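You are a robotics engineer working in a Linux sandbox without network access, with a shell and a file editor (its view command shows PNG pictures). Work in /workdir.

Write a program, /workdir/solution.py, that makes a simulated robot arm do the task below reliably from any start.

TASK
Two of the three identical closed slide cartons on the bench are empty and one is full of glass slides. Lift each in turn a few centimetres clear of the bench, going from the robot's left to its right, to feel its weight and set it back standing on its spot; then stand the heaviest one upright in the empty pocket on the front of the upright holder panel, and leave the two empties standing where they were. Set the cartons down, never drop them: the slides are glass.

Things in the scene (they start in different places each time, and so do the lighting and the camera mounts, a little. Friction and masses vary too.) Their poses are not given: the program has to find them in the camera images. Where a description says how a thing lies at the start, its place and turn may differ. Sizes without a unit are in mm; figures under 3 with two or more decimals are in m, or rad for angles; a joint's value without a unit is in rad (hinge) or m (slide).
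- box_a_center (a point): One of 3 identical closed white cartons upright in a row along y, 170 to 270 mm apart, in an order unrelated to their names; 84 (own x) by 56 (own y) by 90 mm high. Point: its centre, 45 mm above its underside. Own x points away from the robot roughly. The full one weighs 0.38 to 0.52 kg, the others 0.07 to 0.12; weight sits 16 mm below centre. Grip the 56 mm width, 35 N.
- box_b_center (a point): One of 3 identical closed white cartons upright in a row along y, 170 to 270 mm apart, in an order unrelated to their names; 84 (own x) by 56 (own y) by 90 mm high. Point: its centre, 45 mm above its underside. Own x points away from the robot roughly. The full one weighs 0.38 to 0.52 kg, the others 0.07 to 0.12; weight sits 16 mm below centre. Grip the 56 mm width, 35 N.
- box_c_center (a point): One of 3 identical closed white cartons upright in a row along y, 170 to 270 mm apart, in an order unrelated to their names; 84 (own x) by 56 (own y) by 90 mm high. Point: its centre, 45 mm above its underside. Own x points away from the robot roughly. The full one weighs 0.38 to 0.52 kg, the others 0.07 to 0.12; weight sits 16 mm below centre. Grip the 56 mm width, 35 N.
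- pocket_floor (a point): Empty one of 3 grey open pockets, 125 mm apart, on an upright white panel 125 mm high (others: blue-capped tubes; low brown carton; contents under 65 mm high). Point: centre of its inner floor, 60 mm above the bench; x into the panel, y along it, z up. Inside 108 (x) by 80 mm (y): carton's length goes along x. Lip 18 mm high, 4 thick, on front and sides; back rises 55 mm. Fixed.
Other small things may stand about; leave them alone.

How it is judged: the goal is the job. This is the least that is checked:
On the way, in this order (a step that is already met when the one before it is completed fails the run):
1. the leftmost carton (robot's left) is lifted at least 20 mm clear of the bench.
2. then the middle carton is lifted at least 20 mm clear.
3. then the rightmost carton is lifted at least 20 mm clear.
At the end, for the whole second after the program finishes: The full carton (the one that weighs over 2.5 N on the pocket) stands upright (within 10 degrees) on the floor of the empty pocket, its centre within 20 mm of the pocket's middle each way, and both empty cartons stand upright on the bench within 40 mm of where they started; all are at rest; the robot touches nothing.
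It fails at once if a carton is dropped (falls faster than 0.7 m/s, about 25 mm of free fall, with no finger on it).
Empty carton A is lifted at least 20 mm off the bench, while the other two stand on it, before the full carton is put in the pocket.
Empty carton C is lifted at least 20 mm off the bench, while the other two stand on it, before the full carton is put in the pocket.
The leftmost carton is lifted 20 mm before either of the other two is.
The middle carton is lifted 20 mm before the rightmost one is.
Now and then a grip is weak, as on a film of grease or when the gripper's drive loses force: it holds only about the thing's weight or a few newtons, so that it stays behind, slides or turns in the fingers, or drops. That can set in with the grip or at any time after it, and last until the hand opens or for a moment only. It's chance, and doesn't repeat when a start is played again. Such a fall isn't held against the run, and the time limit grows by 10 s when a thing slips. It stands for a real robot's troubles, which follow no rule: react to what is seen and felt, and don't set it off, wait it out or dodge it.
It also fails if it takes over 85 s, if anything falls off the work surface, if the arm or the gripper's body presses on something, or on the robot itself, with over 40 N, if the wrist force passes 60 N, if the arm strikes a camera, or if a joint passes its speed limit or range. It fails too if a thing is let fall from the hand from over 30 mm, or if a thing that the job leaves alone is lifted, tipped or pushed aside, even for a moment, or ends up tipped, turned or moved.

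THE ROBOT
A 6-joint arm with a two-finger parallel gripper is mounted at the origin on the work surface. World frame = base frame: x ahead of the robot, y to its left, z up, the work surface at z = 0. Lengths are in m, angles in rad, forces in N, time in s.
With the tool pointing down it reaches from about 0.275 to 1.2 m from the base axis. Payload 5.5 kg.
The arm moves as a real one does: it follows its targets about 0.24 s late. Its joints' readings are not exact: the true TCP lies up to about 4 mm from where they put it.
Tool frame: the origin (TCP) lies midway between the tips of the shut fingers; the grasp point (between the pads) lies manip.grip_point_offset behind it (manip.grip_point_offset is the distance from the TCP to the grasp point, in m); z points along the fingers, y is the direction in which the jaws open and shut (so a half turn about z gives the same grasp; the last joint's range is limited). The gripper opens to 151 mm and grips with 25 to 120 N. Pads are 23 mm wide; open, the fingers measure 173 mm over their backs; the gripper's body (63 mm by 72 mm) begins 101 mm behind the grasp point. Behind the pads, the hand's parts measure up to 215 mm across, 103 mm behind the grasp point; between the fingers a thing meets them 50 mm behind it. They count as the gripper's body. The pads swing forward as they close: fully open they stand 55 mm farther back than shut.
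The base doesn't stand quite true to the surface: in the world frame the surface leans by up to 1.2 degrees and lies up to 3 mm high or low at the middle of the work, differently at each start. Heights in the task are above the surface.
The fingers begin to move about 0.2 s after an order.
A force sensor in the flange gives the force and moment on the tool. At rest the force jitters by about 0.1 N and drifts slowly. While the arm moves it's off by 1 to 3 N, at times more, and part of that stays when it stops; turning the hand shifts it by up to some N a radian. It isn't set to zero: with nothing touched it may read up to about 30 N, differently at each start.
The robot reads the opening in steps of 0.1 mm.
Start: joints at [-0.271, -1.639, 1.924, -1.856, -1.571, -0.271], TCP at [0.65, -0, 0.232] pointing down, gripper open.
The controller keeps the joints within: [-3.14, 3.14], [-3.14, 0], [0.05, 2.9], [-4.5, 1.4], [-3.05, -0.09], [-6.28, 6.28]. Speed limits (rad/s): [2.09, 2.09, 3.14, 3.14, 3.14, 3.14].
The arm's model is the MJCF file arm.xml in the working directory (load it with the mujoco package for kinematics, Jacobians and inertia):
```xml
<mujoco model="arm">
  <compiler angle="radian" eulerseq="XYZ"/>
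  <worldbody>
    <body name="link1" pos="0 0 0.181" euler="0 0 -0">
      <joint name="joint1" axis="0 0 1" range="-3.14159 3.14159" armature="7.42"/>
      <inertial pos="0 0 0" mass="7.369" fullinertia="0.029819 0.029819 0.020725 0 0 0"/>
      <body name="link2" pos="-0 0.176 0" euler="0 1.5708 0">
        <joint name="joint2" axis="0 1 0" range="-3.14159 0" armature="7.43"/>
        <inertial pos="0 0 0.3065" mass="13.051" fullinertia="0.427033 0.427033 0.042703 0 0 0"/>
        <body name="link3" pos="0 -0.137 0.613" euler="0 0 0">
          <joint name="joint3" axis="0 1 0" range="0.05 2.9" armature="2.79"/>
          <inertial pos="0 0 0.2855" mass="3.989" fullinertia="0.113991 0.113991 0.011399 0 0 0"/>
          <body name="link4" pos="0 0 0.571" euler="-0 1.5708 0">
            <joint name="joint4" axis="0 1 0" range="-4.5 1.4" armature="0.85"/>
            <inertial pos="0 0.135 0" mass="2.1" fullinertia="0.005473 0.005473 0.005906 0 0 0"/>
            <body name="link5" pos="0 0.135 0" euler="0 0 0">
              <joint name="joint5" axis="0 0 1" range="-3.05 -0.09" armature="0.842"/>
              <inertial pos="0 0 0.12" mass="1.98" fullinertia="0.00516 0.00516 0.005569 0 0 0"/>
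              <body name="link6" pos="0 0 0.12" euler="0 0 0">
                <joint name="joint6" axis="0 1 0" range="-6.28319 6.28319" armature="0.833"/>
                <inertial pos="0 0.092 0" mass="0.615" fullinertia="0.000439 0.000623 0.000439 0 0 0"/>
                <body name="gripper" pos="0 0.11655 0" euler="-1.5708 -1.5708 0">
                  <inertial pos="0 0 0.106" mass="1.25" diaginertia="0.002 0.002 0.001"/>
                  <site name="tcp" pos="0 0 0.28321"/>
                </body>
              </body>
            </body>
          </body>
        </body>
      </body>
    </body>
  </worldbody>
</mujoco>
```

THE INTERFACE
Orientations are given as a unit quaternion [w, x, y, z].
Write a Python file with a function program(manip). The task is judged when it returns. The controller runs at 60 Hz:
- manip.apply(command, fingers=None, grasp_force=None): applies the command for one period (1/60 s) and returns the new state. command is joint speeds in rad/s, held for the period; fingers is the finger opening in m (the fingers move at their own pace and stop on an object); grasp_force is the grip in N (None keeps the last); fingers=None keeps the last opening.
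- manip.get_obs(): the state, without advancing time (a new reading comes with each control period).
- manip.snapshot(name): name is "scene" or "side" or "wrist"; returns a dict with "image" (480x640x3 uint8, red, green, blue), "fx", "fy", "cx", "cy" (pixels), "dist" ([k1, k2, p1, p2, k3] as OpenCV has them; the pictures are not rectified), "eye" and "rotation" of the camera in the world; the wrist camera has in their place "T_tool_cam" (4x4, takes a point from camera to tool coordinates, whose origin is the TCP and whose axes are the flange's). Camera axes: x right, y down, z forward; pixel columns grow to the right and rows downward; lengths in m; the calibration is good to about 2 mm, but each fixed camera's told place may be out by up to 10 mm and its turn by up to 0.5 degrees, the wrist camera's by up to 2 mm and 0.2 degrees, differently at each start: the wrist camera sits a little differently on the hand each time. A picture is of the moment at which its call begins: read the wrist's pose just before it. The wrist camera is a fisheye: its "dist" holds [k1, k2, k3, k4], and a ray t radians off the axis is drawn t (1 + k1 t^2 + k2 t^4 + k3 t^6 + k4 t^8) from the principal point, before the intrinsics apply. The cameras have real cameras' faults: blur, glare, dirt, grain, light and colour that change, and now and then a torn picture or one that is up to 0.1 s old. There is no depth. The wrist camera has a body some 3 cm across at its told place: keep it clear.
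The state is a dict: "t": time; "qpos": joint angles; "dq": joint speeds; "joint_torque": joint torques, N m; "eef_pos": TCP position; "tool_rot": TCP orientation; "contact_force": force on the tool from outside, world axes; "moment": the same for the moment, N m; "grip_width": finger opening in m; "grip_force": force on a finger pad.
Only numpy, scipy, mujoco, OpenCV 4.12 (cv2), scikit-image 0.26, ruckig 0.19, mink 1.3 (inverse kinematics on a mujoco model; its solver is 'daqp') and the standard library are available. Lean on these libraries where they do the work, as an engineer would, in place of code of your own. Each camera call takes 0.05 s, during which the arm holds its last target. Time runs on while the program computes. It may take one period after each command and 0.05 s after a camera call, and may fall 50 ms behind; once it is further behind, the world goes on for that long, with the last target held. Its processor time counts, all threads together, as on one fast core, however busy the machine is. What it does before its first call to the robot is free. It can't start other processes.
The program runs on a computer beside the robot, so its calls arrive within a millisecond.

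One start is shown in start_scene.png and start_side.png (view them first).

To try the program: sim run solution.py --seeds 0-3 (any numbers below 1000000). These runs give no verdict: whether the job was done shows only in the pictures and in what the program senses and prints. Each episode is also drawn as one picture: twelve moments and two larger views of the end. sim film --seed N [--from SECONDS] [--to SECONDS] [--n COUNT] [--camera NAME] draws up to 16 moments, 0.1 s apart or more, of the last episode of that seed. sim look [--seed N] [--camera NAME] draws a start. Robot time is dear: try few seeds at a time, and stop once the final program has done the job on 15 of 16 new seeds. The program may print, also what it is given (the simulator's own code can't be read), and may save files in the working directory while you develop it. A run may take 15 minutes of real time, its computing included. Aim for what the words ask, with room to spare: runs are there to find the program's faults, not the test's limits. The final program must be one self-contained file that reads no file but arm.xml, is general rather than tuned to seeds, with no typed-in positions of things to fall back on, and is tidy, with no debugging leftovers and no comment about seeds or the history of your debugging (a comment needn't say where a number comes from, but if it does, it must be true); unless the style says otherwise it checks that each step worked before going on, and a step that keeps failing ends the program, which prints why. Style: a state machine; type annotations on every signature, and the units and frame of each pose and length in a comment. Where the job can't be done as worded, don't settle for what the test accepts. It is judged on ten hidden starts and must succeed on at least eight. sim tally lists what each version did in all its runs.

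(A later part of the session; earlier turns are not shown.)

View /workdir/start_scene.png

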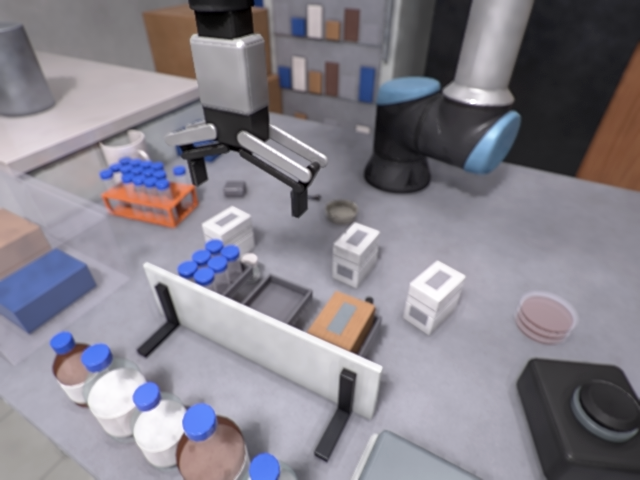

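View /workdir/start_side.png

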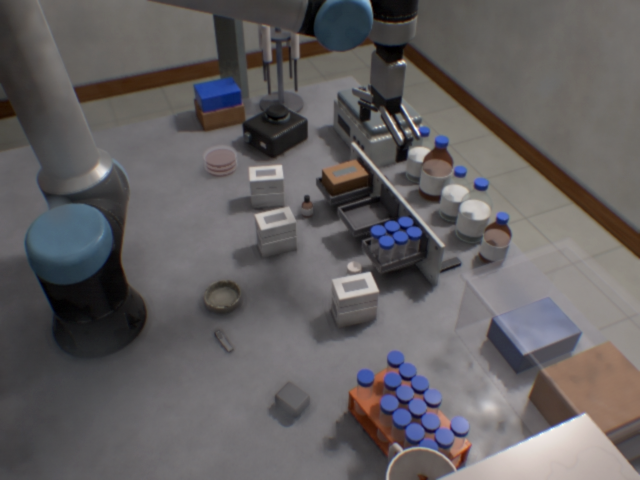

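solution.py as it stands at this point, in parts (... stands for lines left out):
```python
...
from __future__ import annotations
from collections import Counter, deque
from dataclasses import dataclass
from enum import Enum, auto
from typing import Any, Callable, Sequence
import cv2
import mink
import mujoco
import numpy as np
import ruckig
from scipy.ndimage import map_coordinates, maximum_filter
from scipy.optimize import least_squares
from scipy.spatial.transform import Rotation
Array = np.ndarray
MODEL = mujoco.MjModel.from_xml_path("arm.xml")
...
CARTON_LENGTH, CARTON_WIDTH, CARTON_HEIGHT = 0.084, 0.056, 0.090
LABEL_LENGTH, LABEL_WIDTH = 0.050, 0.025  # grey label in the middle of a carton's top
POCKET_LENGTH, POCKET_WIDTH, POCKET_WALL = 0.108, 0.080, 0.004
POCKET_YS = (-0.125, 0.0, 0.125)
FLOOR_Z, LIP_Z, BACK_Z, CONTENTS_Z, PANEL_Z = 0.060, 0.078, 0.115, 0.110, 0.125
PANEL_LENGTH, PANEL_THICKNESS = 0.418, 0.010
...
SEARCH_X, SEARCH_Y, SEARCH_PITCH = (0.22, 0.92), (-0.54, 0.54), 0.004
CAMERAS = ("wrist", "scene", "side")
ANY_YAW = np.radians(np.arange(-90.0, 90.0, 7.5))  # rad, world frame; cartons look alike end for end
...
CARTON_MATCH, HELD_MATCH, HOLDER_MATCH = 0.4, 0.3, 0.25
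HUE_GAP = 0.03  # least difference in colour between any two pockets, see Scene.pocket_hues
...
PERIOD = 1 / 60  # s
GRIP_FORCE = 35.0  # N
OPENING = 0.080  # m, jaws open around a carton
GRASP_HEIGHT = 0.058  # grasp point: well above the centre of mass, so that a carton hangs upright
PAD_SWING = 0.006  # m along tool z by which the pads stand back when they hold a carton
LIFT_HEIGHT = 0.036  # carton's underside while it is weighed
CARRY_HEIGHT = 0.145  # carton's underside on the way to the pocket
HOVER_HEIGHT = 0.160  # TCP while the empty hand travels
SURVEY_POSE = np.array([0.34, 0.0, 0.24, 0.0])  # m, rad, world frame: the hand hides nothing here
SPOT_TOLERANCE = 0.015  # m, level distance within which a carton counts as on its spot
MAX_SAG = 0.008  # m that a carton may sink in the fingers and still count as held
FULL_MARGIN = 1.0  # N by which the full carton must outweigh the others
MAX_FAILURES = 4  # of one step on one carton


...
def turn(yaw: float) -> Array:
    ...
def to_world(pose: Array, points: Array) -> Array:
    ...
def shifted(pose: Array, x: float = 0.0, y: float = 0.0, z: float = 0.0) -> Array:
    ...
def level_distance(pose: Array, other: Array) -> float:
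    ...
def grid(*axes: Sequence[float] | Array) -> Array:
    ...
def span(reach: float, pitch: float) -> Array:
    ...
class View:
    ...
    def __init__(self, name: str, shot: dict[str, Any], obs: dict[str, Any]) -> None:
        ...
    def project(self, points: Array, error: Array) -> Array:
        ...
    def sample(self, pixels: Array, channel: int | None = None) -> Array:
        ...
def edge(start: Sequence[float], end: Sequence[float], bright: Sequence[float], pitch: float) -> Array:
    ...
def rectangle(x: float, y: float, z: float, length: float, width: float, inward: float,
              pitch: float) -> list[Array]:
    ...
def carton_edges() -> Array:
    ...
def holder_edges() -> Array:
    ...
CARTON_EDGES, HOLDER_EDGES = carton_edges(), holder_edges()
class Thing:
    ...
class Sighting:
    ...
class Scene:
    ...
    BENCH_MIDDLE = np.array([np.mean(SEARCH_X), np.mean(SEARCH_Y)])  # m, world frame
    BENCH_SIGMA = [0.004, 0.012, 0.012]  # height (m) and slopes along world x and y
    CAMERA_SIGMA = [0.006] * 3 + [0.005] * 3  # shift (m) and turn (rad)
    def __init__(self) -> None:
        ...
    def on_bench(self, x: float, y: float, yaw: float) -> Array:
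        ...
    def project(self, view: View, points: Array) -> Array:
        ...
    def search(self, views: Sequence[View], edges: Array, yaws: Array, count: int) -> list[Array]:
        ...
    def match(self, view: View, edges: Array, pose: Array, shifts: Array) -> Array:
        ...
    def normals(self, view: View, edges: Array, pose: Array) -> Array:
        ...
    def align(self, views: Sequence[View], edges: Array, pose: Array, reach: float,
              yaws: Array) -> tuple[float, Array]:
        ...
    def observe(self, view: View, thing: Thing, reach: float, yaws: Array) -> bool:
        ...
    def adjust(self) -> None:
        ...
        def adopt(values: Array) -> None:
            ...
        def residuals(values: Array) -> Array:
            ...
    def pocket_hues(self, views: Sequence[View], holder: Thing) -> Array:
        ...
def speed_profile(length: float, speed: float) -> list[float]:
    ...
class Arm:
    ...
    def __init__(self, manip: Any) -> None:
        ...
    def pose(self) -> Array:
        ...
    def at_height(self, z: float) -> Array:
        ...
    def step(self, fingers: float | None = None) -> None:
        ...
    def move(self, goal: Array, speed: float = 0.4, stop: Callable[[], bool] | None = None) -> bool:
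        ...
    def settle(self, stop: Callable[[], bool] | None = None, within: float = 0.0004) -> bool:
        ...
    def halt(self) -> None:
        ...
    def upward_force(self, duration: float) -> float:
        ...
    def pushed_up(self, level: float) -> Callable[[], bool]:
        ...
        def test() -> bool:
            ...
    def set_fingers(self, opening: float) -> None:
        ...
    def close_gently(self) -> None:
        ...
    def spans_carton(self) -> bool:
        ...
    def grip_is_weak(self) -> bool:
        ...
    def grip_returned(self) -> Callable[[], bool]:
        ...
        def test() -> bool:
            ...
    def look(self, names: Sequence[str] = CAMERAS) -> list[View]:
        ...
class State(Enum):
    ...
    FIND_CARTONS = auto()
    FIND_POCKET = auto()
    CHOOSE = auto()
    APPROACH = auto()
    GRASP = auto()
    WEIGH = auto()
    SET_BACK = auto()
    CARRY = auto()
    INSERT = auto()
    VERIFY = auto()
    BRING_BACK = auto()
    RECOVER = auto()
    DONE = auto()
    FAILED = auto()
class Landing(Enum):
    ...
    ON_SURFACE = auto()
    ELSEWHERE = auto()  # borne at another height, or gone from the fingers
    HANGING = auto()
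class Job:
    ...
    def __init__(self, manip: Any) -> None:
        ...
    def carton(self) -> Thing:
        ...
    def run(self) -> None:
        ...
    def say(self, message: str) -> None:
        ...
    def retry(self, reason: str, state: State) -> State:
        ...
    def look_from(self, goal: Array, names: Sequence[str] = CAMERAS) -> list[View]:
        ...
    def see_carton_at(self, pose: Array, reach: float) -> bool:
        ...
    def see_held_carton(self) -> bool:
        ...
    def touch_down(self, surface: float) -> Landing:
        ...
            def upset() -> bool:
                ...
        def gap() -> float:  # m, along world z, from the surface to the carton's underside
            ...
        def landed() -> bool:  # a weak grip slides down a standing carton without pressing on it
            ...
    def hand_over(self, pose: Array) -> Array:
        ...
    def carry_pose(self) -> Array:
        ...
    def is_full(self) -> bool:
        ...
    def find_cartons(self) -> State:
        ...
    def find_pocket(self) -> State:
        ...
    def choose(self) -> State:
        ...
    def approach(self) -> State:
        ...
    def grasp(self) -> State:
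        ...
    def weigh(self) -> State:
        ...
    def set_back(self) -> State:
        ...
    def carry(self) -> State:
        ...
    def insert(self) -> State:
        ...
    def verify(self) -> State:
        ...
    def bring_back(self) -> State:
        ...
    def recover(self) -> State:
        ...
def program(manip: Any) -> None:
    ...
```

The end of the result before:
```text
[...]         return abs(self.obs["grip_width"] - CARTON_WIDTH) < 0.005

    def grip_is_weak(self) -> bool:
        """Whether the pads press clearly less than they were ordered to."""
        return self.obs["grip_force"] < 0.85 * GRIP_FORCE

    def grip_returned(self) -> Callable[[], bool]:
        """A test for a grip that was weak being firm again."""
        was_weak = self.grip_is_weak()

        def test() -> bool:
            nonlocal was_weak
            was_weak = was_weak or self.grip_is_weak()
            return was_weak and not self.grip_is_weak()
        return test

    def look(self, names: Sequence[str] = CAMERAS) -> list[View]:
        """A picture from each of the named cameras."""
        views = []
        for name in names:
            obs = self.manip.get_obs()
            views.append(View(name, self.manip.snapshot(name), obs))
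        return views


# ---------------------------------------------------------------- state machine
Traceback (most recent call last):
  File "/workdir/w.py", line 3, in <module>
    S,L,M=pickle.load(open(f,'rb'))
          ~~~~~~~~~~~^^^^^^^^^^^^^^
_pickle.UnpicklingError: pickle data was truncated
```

```bash
cd /workdir; sim run solution.py --seeds 1000-1007
```

```text
seed 1000: ran (55.76 s, 1.61 s of it while the program computed)
  peaks (forces smoothed over 0.04 s; joint_speed as a share of its limit): {'wrist_N': 15.82, 'joint_speed': 0.44}
  printed:
     11.3 s WEIGH: carton 1 from the left, lifted 34 mm, weighs 1.1 N
     22.5 s WEIGH: carton 2 from the left, lifted 34 mm, weighs 6.1 N
     33.4 s WEIGH: carton 3 from the left, lifted 36 mm, weighs 1.3 N
     44.2 s WEIGH: carton 2 from the left, lifted 34 mm, weighs 5.7 N
     52.5 s VERIFY: the full carton stands 1 mm from the pocket's middle
     54.3 s VERIFY: done, both empty cartons stand on their spots
seed 1001: ran (57.22 s, 1.53 s of it while the program computed)
  peaks (forces smoothed over 0.04 s; joint_speed as a share of its limit): {'wrist_N': 14.53, 'joint_speed': 0.53}
  printed:
     11.2 s WEIGH: carton 1 from the left, lifted 34 mm, weighs 4.7 N
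     22.2 s WEIGH: carton 2 from the left, lifted 36 mm, weighs 2.0 N
     33.0 s WEIGH: carton 3 from the left, lifted 36 mm, weighs 1.3 N
     44.7 s WEIGH: carton 1 from the left, lifted 34 mm, weighs 4.3 N
     53.5 s VERIFY: the full carton stands 3 mm from the pocket's middle
     55.8 s VERIFY: done, both empty cartons stand on their spots
seed 1002: ran (56.82 s, 1.72 s of it while the program computed)
  peaks (forces smoothed over 0.04 s; joint_speed as a share of its limit): {'wrist_N': 15.66, 'joint_speed': 0.52}
  printed:
     11.5 s WEIGH: carton 1 from the left, lifted 34 mm, weighs 5.1 N
     22.2 s WEIGH: carton 2 from the left, lifted 34 mm, weighs 1.1 N
     33.2 s WEIGH: carton 3 from the left, lifted 36 mm, weighs 1.9 N
     44.4 s WEIGH: carton 1 from the left, lifted 32 mm, weighs 4.9 N
     53.4 s VERIFY: the full carton stands 2 mm from the pocket's middle
     55.3 s VERIFY: done, both empty cartons stand on their spots
seed 1003: ran (55.08 s, 1.57 s of it while the program computed)
  peaks (forces smoothed over 0.04 s; joint_speed as a share of its limit): {'wrist_N': 16.19, 'joint_speed': 0.39}
  printed:
     11.2 s WEIGH: carton 1 from the left, lifted 36 mm, weighs 1.5 N
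     21.6 s WEIGH: carton 2 from the left, lifted 36 mm, weighs 3.9 N
     32.4 s WEIGH: carton 3 from the left, lifted 34 mm, weighs 1.5 N
     43.4 s WEIGH: carton 2 from the left, lifted 34 mm, weighs 4.8 N
     51.7 s VERIFY: the full carton stands 3 mm from the pocket's middle
     53.6 s VERIFY: done, both empty cartons stand on their spots
seed 1004: ran (62.45 s, 1.75 s of it while the program computed)
  peaks (forces smoothed over 0.04 s; joint_speed as a share of its limit): {'wrist_N': 17.88, 'joint_speed': 0.47}
  printed:
     11.0 s WEIGH: carton 1 from the left, lifted 34 mm, weighs 4.1 N
     21.4 s WEIGH: carton 2 from the left, lifted 36 mm, weighs 1.6 N
     32.0 s WEIGH: the carton slipped in the fingers
     32.9 s SET_BACK: the grip is weak
     40.1 s WEIGH: carton 3 from the left, lifted 34 mm, weighs 1.5 N
     51.1 s WEIGH: carton 1 from the left, lifted 34 mm, weighs 5.1 N
     59.1 s VERIFY: the full carton stands 2 mm from the pocket's middle
     61.0 s VERIFY: done, both empty cartons stand on their spots
seed 1005: ran (57.43 s, 1.83 s of it while the program computed)
  peaks (forces smoothed over 0.04 s; joint_speed as a share of its limit): {'wrist_N': 12.91, 'joint_speed': 0.43}
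  printed:
     11.6 s WEIGH: carton 1 from the left, lifted 36 mm, weighs 5.2 N
     22.1 s WEIGH: carton 2 from the left, lifted 36 mm, weighs 1.3 N
     32.9 s WEIGH: carton 3 from the left, lifted 34 mm, weighs 1.6 N
     44.5 s WEIGH: carton 1 from the left, lifted 36 mm, weighs 5.0 N
     53.6 s VERIFY: the full carton stands 1 mm from the pocket's middle
     55.9 s VERIFY: done, both empty cartons stand on their spots
seed 1006: ran (54.95 s, 1.55 s of it while the program computed)
  peaks (forces smoothed over 0.04 s; joint_speed as a share of its limit): {'wrist_N': 18.39, 'joint_speed': 0.4}
  printed:
     11.4 s WEIGH: carton 1 from the left, lifted 36 mm, weighs 1.1 N
     22.1 s WEIGH: carton 2 from the left, lifted 34 mm, weighs 5.0 N
     32.3 s WEIGH: carton 3 from the left, lifted 34 mm, weighs 1.7 N
     43.4 s WEIGH: carton 2 from the left, lifted 36 mm, weighs 4.9 N
     51.6 s VERIFY: the full carton stands 3 mm from the pocket's middle
     53.5 s VERIFY: done, both empty cartons stand on their spots
seed 1007: ran (54.58 s, 1.69 s of it while the program computed)
  peaks (forces smoothed over 0.04 s; joint_speed as a share of its limit): {'wrist_N': 12.24, 'joint_speed': 0.44}
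  printed:
     11.5 s WEIGH: carton 1 from the left, lifted 34 mm, weighs 1.5 N
     22.4 s WEIGH: carton 2 from the left, lifted 34 mm, weighs 1.5 N
     33.4 s WEIGH: carton 3 from the left, lifted 34 mm, weighs 5.3 N
     43.0 s WEIGH: carton 3 from the left, lifted 34 mm, weighs 4.6 N
     51.3 s VERIFY: the full carton stands 1 mm from the pocket's middle
     53.1 s VERIFY: done, both empty cartons stand on their spots
seed 1000 drawn, picture: /workdir/pics/film_33_1000.png
seed 1001 drawn, picture: /workdir/pics/film_33_1001.png
seed 1002 drawn, picture: /workdir/pics/film_33_1002.png
seed 1003 drawn, picture: /workdir/pics/film_33_1003.png
seed 1004 drawn, picture: /workdir/pics/film_33_1004.png
seed 1005 drawn, picture: /workdir/pics/film_33_1005.png
seed 1006 drawn, picture: /workdir/pics/film_33_1006.png
seed 1007 drawn, picture: /workdir/pics/film_33_1007.png
8 run
```

```bash
cd /workdir; sim run solution.py --seeds 1008-1015; cat > m.py <<'E'
import cv2,glob,numpy as np
for k,r in enumerate((range(1000,1008),range(1008,1016))):
    T=[]
    for s in r:
        im=cv2.imread(glob.glob(f'pics/film_*_{s}.png')[0])
        t=np.hstack([np.vstack([im[:225,:300],im[450:675,900:]]),im[675:1125,600:]]); cv2.putText(t,str(s),(420,30),0,1,(0,255,255),2); T.append(t)
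    cv2.imwrite(f'm{k}.png',np.vstack([np.hstack(T[i:i+2]) for i in range(0,8,2)]))
E
python m.py
```

View /workdir/m0.png

View /workdir/m1.png

```text
seed 1008: ran (63.93 s, 1.7 s of it while the program computed)
  peaks (forces smoothed over 0.04 s; joint_speed as a share of its limit): {'wrist_N': 16.44, 'joint_speed': 0.46}
  printed:
     11.6 s WEIGH: the carton slipped in the fingers
     12.2 s SET_BACK: the grip is weak
     19.4 s WEIGH: carton 1 from the left, lifted 34 mm, weighs 1.5 N
     31.4 s WEIGH: carton 2 from the left, lifted 34 mm, weighs 1.8 N
     42.0 s WEIGH: carton 3 from the left, lifted 36 mm, weighs 5.7 N
     51.3 s WEIGH: carton 3 from the left, lifted 36 mm, weighs 4.9 N
     60.5 s VERIFY: the full carton stands 1 mm from the pocket's middle
     62.4 s VERIFY: done, both empty cartons stand on their spots
seed 1009: ran (56.12 s, 1.67 s of it while the program computed)
  peaks (forces smoothed over 0.04 s; joint_speed as a share of its limit): {'wrist_N': 14.48, 'joint_speed': 0.54}
  printed:
     11.6 s WEIGH: carton 1 from the left, lifted 34 mm, weighs 5.1 N
     22.3 s WEIGH: carton 2 from the left, lifted 36 mm, weighs 1.4 N
     33.0 s WEIGH: carton 3 from the left, lifted 36 mm, weighs 1.6 N
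     44.3 s WEIGH: carton 1 from the left, lifted 36 mm, weighs 4.5 N
     52.8 s VERIFY: the full carton stands 2 mm from the pocket's middle
     54.7 s VERIFY: done, both empty cartons stand on their spots
seed 1010: ran (65.25 s, 1.82 s of it while the program computed)
  peaks (forces smoothed over 0.04 s; joint_speed as a share of its limit): {'wrist_N': 19.76, 'joint_speed': 0.47}
  printed:
     11.8 s WEIGH: the carton slipped in the fingers
     12.3 s SET_BACK: the grip is weak
     19.7 s WEIGH: carton 1 from the left, lifted 34 mm, weighs 4.3 N
     30.8 s WEIGH: carton 2 from the left, lifted 36 mm, weighs 1.8 N
     41.2 s WEIGH: carton 3 from the left, lifted 34 mm, weighs 1.6 N
     52.9 s WEIGH: carton 1 from the left, lifted 34 mm, weighs 4.9 N
     61.8 s VERIFY: the full carton stands 2 mm from the pocket's middle
     63.7 s VERIFY: done, both empty cartons stand on their spots
seed 1011: ran (53.8 s, 1.65 s of it while the program computed)
  peaks (forces smoothed over 0.04 s; joint_speed as a share of its limit): {'wrist_N': 15.31, 'joint_speed': 0.46}
  printed:
     11.3 s WEIGH: carton 1 from the left, lifted 36 mm, weighs 1.0 N
     21.9 s WEIGH: carton 2 from the left, lifted 34 mm, weighs 1.7 N
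     32.9 s WEIGH: carton 3 from the left, lifted 36 mm, weighs 4.4 N
     41.6 s WEIGH: carton 3 from the left, lifted 36 mm, weighs 4.7 N
     50.4 s VERIFY: the full carton stands 4 mm from the pocket's middle
     52.3 s VERIFY: done, both empty cartons stand on their spots
seed 1012: ran (56.25 s, 1.65 s of it while the program computed)
  peaks (forces smoothed over 0.04 s; joint_speed as a share of its limit): {'wrist_N': 13.87, 'joint_speed': 0.4}
  printed:
     11.6 s WEIGH: carton 1 from the left, lifted 32 mm, weighs 1.2 N
     22.8 s WEIGH: carton 2 from the left, lifted 34 mm, weighs 4.5 N
     33.8 s WEIGH: carton 3 from the left, lifted 34 mm, weighs 1.3 N
     44.9 s WEIGH: carton 2 from the left, lifted 34 mm, weighs 4.3 N
     52.8 s VERIFY: the full carton stands 2 mm from the pocket's middle
     54.8 s VERIFY: done, both empty cartons stand on their spots
seed 1013: ran (58.35 s, 1.68 s of it while the program computed)
  peaks (forces smoothed over 0.04 s; joint_speed as a share of its limit): {'wrist_N': 15.79, 'joint_speed': 0.44}
  printed:
     11.8 s WEIGH: carton 1 from the left, lifted 36 mm, weighs 4.3 N
     22.5 s WEIGH: carton 2 from the left, lifted 36 mm, weighs 1.5 N
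     33.3 s WEIGH: carton 3 from the left, lifted 36 mm, weighs 1.2 N
     44.9 s WEIGH: carton 1 from the left, lifted 34 mm, weighs 4.1 N
     54.4 s VERIFY: the full carton stands 2 mm from the pocket's middle
     56.9 s VERIFY: done, both empty cartons stand on their spots
seed 1014: ran (63.23 s, 1.82 s of it while the program computed)
  peaks (forces smoothed over 0.04 s; joint_speed as a share of its limit): {'wrist_N': 16.5, 'joint_speed': 0.39}
  printed:
     11.5 s WEIGH: carton 1 from the left, lifted 36 mm, weighs 1.5 N
     22.2 s WEIGH: the carton slipped in the fingers
     23.1 s SET_BACK: the grip is weak
     30.4 s WEIGH: carton 2 from the left, lifted 36 mm, weighs 4.7 N
     41.1 s WEIGH: carton 3 from the left, lifted 36 mm, weighs 2.2 N
     51.8 s WEIGH: carton 2 from the left, lifted 36 mm, weighs 5.0 N
     59.8 s VERIFY: the full carton stands 1 mm from the pocket's middle
     61.7 s VERIFY: done, both empty cartons stand on their spots
seed 1015: ran (57.23 s, 1.69 s of it while the program computed)
  peaks (forces smoothed over 0.04 s; joint_speed as a share of its limit): {'wrist_N': 13.6, 'joint_speed': 0.4}
  printed:
     11.5 s WEIGH: carton 1 from the left, lifted 34 mm, weighs 3.9 N
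     22.3 s WEIGH: carton 2 from the left, lifted 34 mm, weighs 2.1 N
     33.4 s WEIGH: carton 3 from the left, lifted 36 mm, weighs 2.2 N
     45.0 s WEIGH: carton 1 from the left, lifted 34 mm, weighs 4.4 N
     53.9 s VERIFY: the full carton stands 3 mm from the pocket's middle
     55.7 s VERIFY: done, both empty cartons stand on their spots
seed 1008 drawn, picture: /workdir/pics/film_41_1008.png
seed 1009 drawn, picture: /workdir/pics/film_41_1009.png
seed 1010 drawn, picture: /workdir/pics/film_41_1010.png
seed 1011 drawn, picture: /workdir/pics/film_41_1011.png
seed 1012 drawn, picture: /workdir/pics/film_41_1012.png
seed 1013 drawn, picture: /workdir/pics/film_41_1013.png
seed 1014 drawn, picture: /workdir/pics/film_41_1014.png
seed 1015 drawn, picture: /workdir/pics/film_41_1015.png
8 run
```

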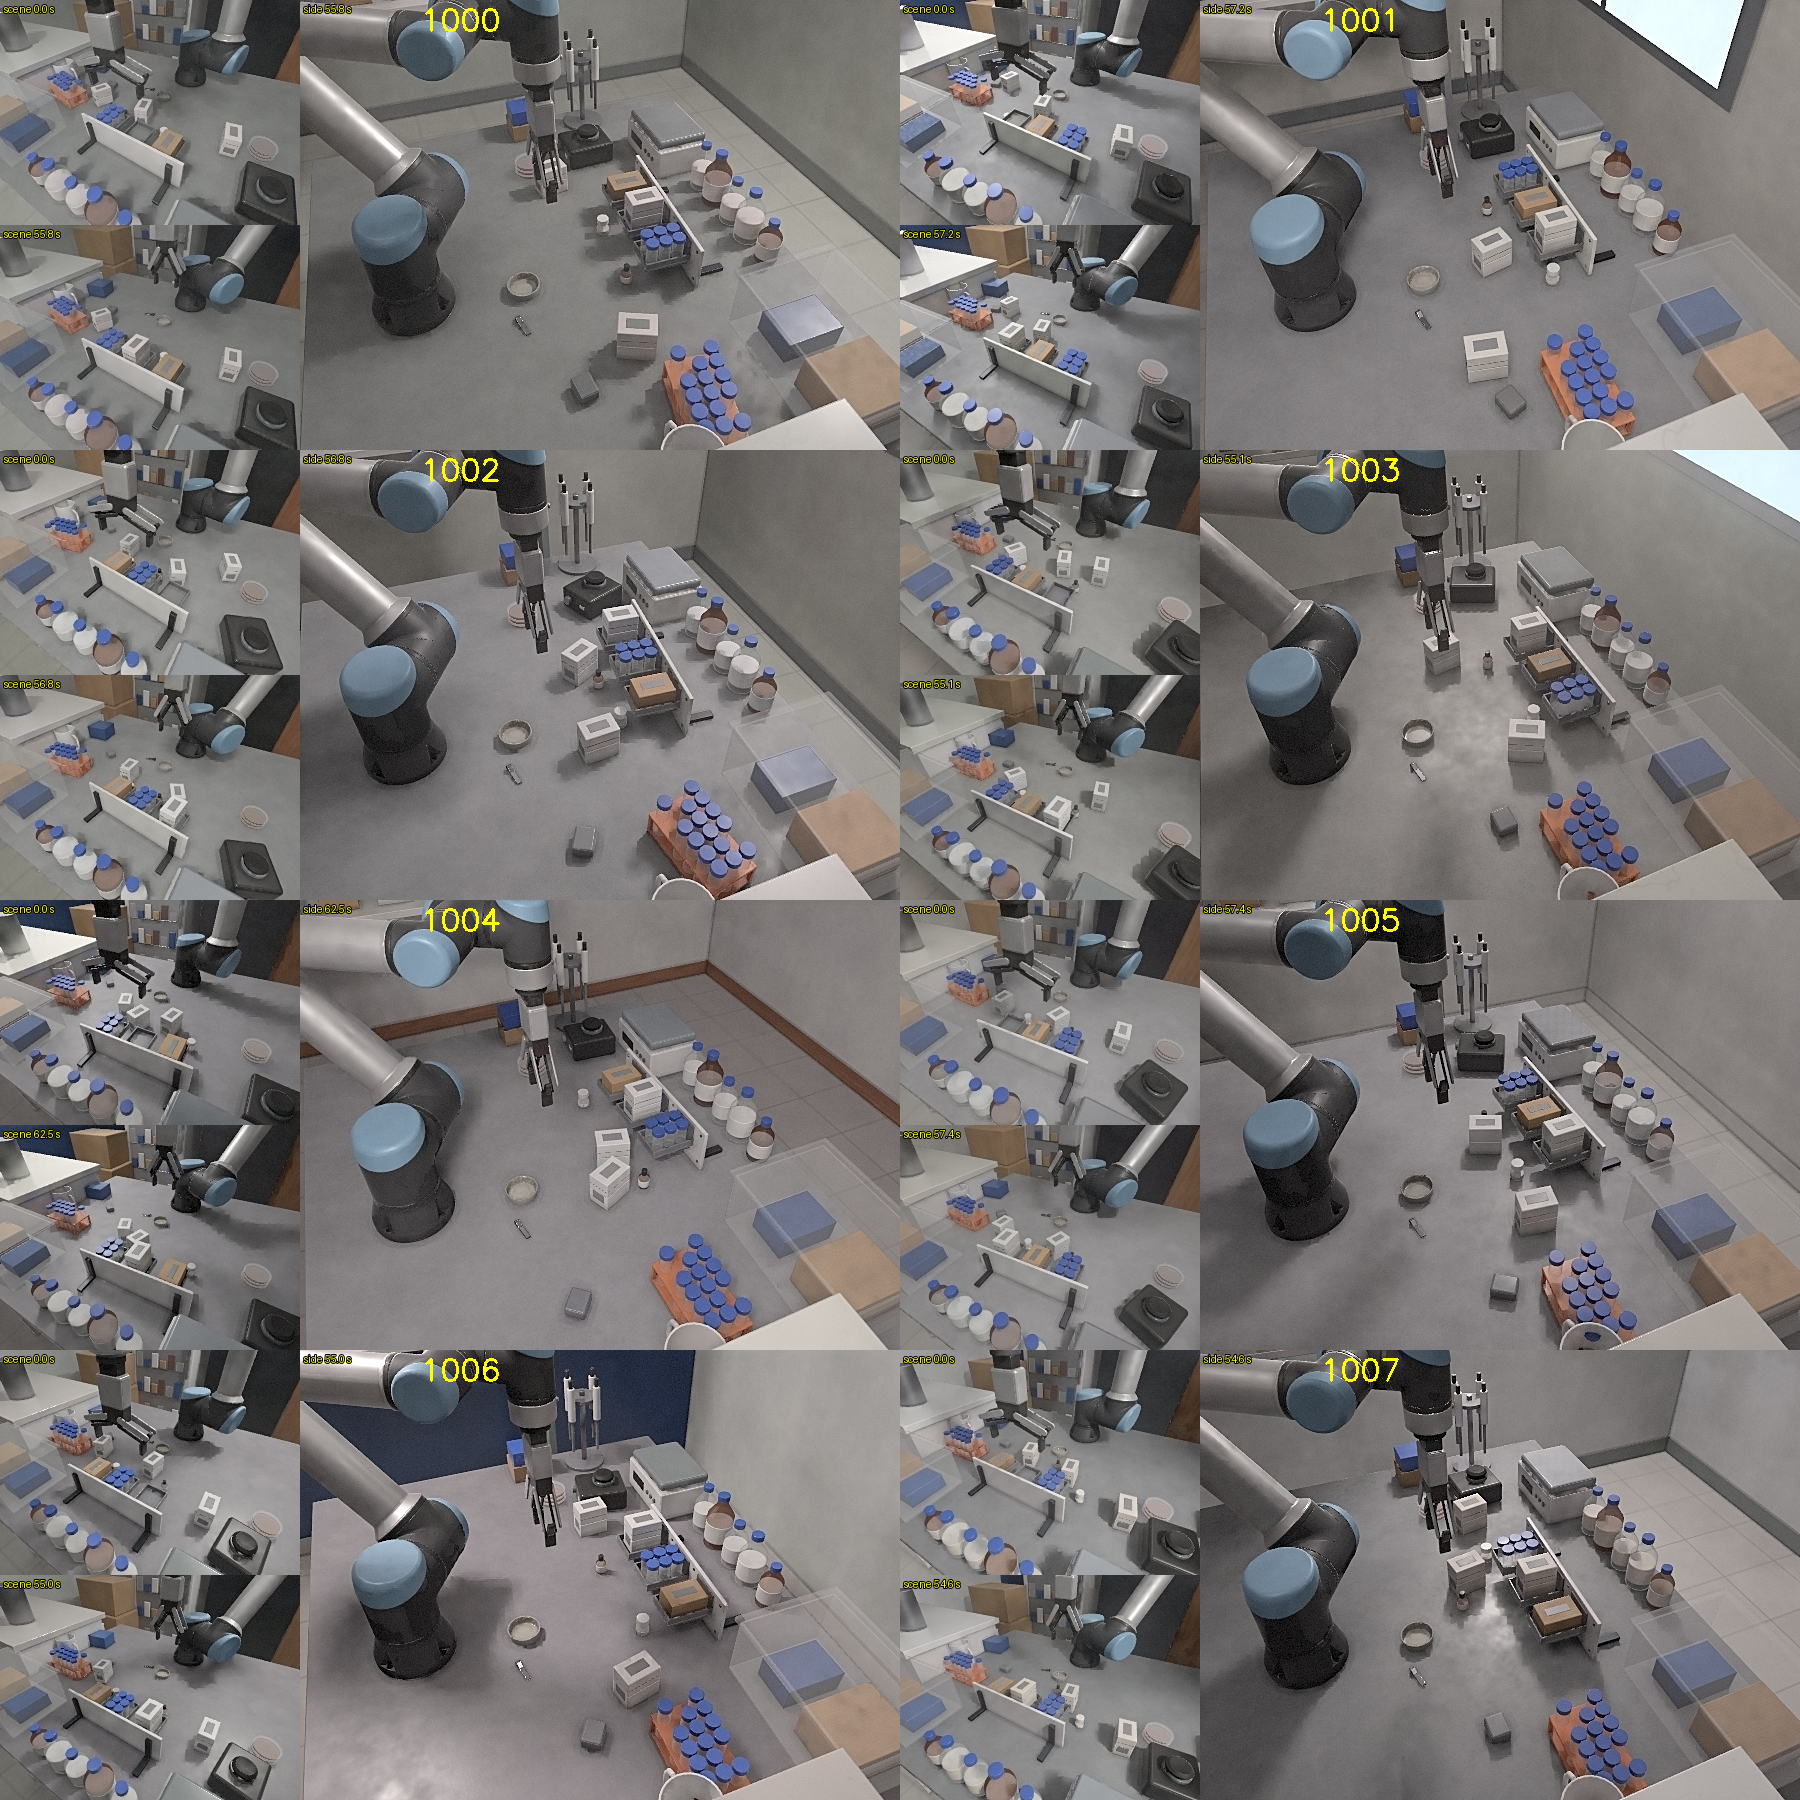

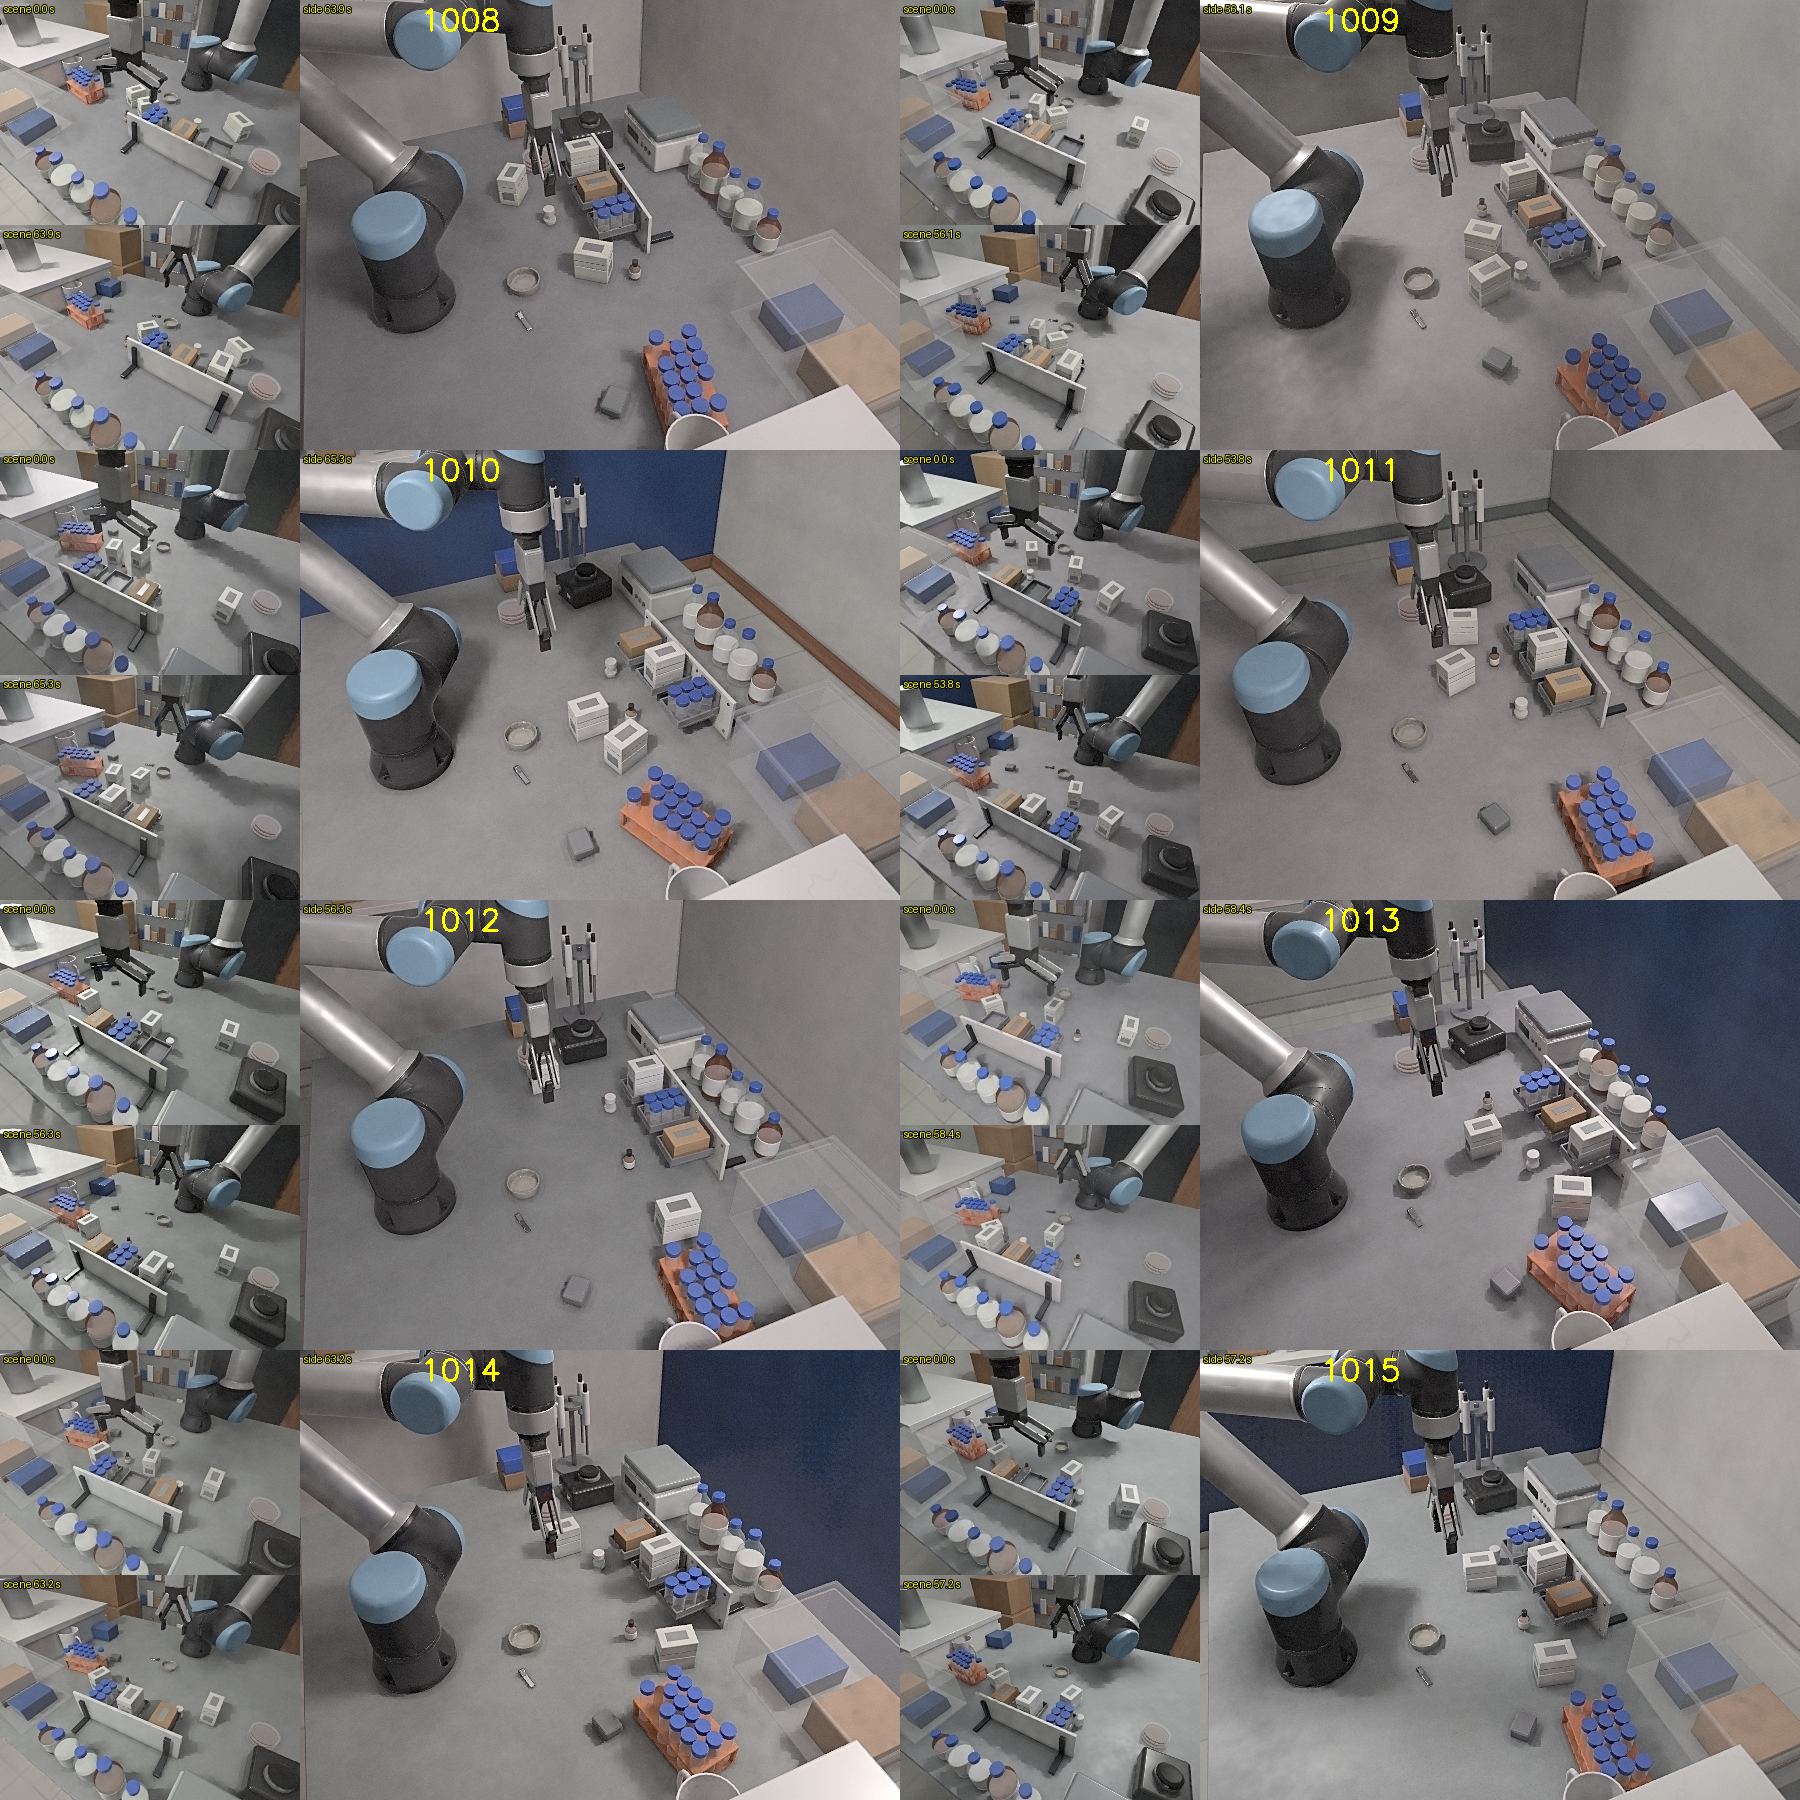

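```bash
cd /workdir; python - <<'E'
import ast
s=open('solution.py').read()
t=s.replace("# m, rad, world frame: the hand hides nothing here","# TCP, m, rad, world frame: drawn back from the work")
assert t!=s and ast.dump(ast.parse(s))==ast.dump(ast.parse(t))
open('solution.py','w').write(t)
print('unannotated:',[f.name for f in ast.walk(ast.parse(t)) if isinstance(f,ast.FunctionDef) and (f.returns is None or any(a.annotation is None and a.arg!='self' for a in f.args.args))])
E
sim tally; rm -rf data __pycache__ base.py probe?.py t.py w.py m.py lg.py vision.py dev.py devtail.py inj_*.py tail_*.py o.png o2.png m0.png m1.png; ls
```

```text
unannotated: []
version 1, probe0.py: 2 runs, on seeds 0-1; peak wrist force 0 N, highest fall 0 mm, largest shift of a thing to be left alone 0 mm
version 2, probe1.py: 10 runs, on seeds 0-9; peak wrist force 1 N, highest fall 0 mm, largest shift of a thing to be left alone 0 mm
version 3, dev.py: 3 runs, on seeds 0-2; peak wrist force 26 N, highest fall 0 mm, largest shift of a thing to be left alone 0 mm
version 4, dev.py: 6 runs, on seeds 3-8; peak wrist force 21 N, highest fall 0 mm, largest shift of a thing to be left alone 0 mm
version 5, inj_lip.py: 1 runs, on seeds 2; peak wrist force 25 N, highest fall 0 mm, largest shift of a thing to be left alone 0 mm
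version 6, inj_bench.py: 1 runs, on seeds 4; peak wrist force 18 N, highest fall 0 mm, largest shift of a thing to be left alone 0 mm
version 7, inj_rim.py: 1 runs, on seeds 8; peak wrist force 15 N, highest fall 2 mm, largest shift of a thing to be left alone 0 mm
version 8, inj_bench.py: 1 runs, on seeds 4; peak wrist force 16 N, highest fall 0 mm, largest shift of a thing to be left alone 0 mm
version 9, solution.py: 16 runs, on seeds 1000-1015; peak wrist force 20 N, highest fall 0 mm, largest shift of a thing to be left alone 0 mm
The program as it stands hasn't run.
arm.xml
pics
solution.py
start_scene.png
start_side.png
```

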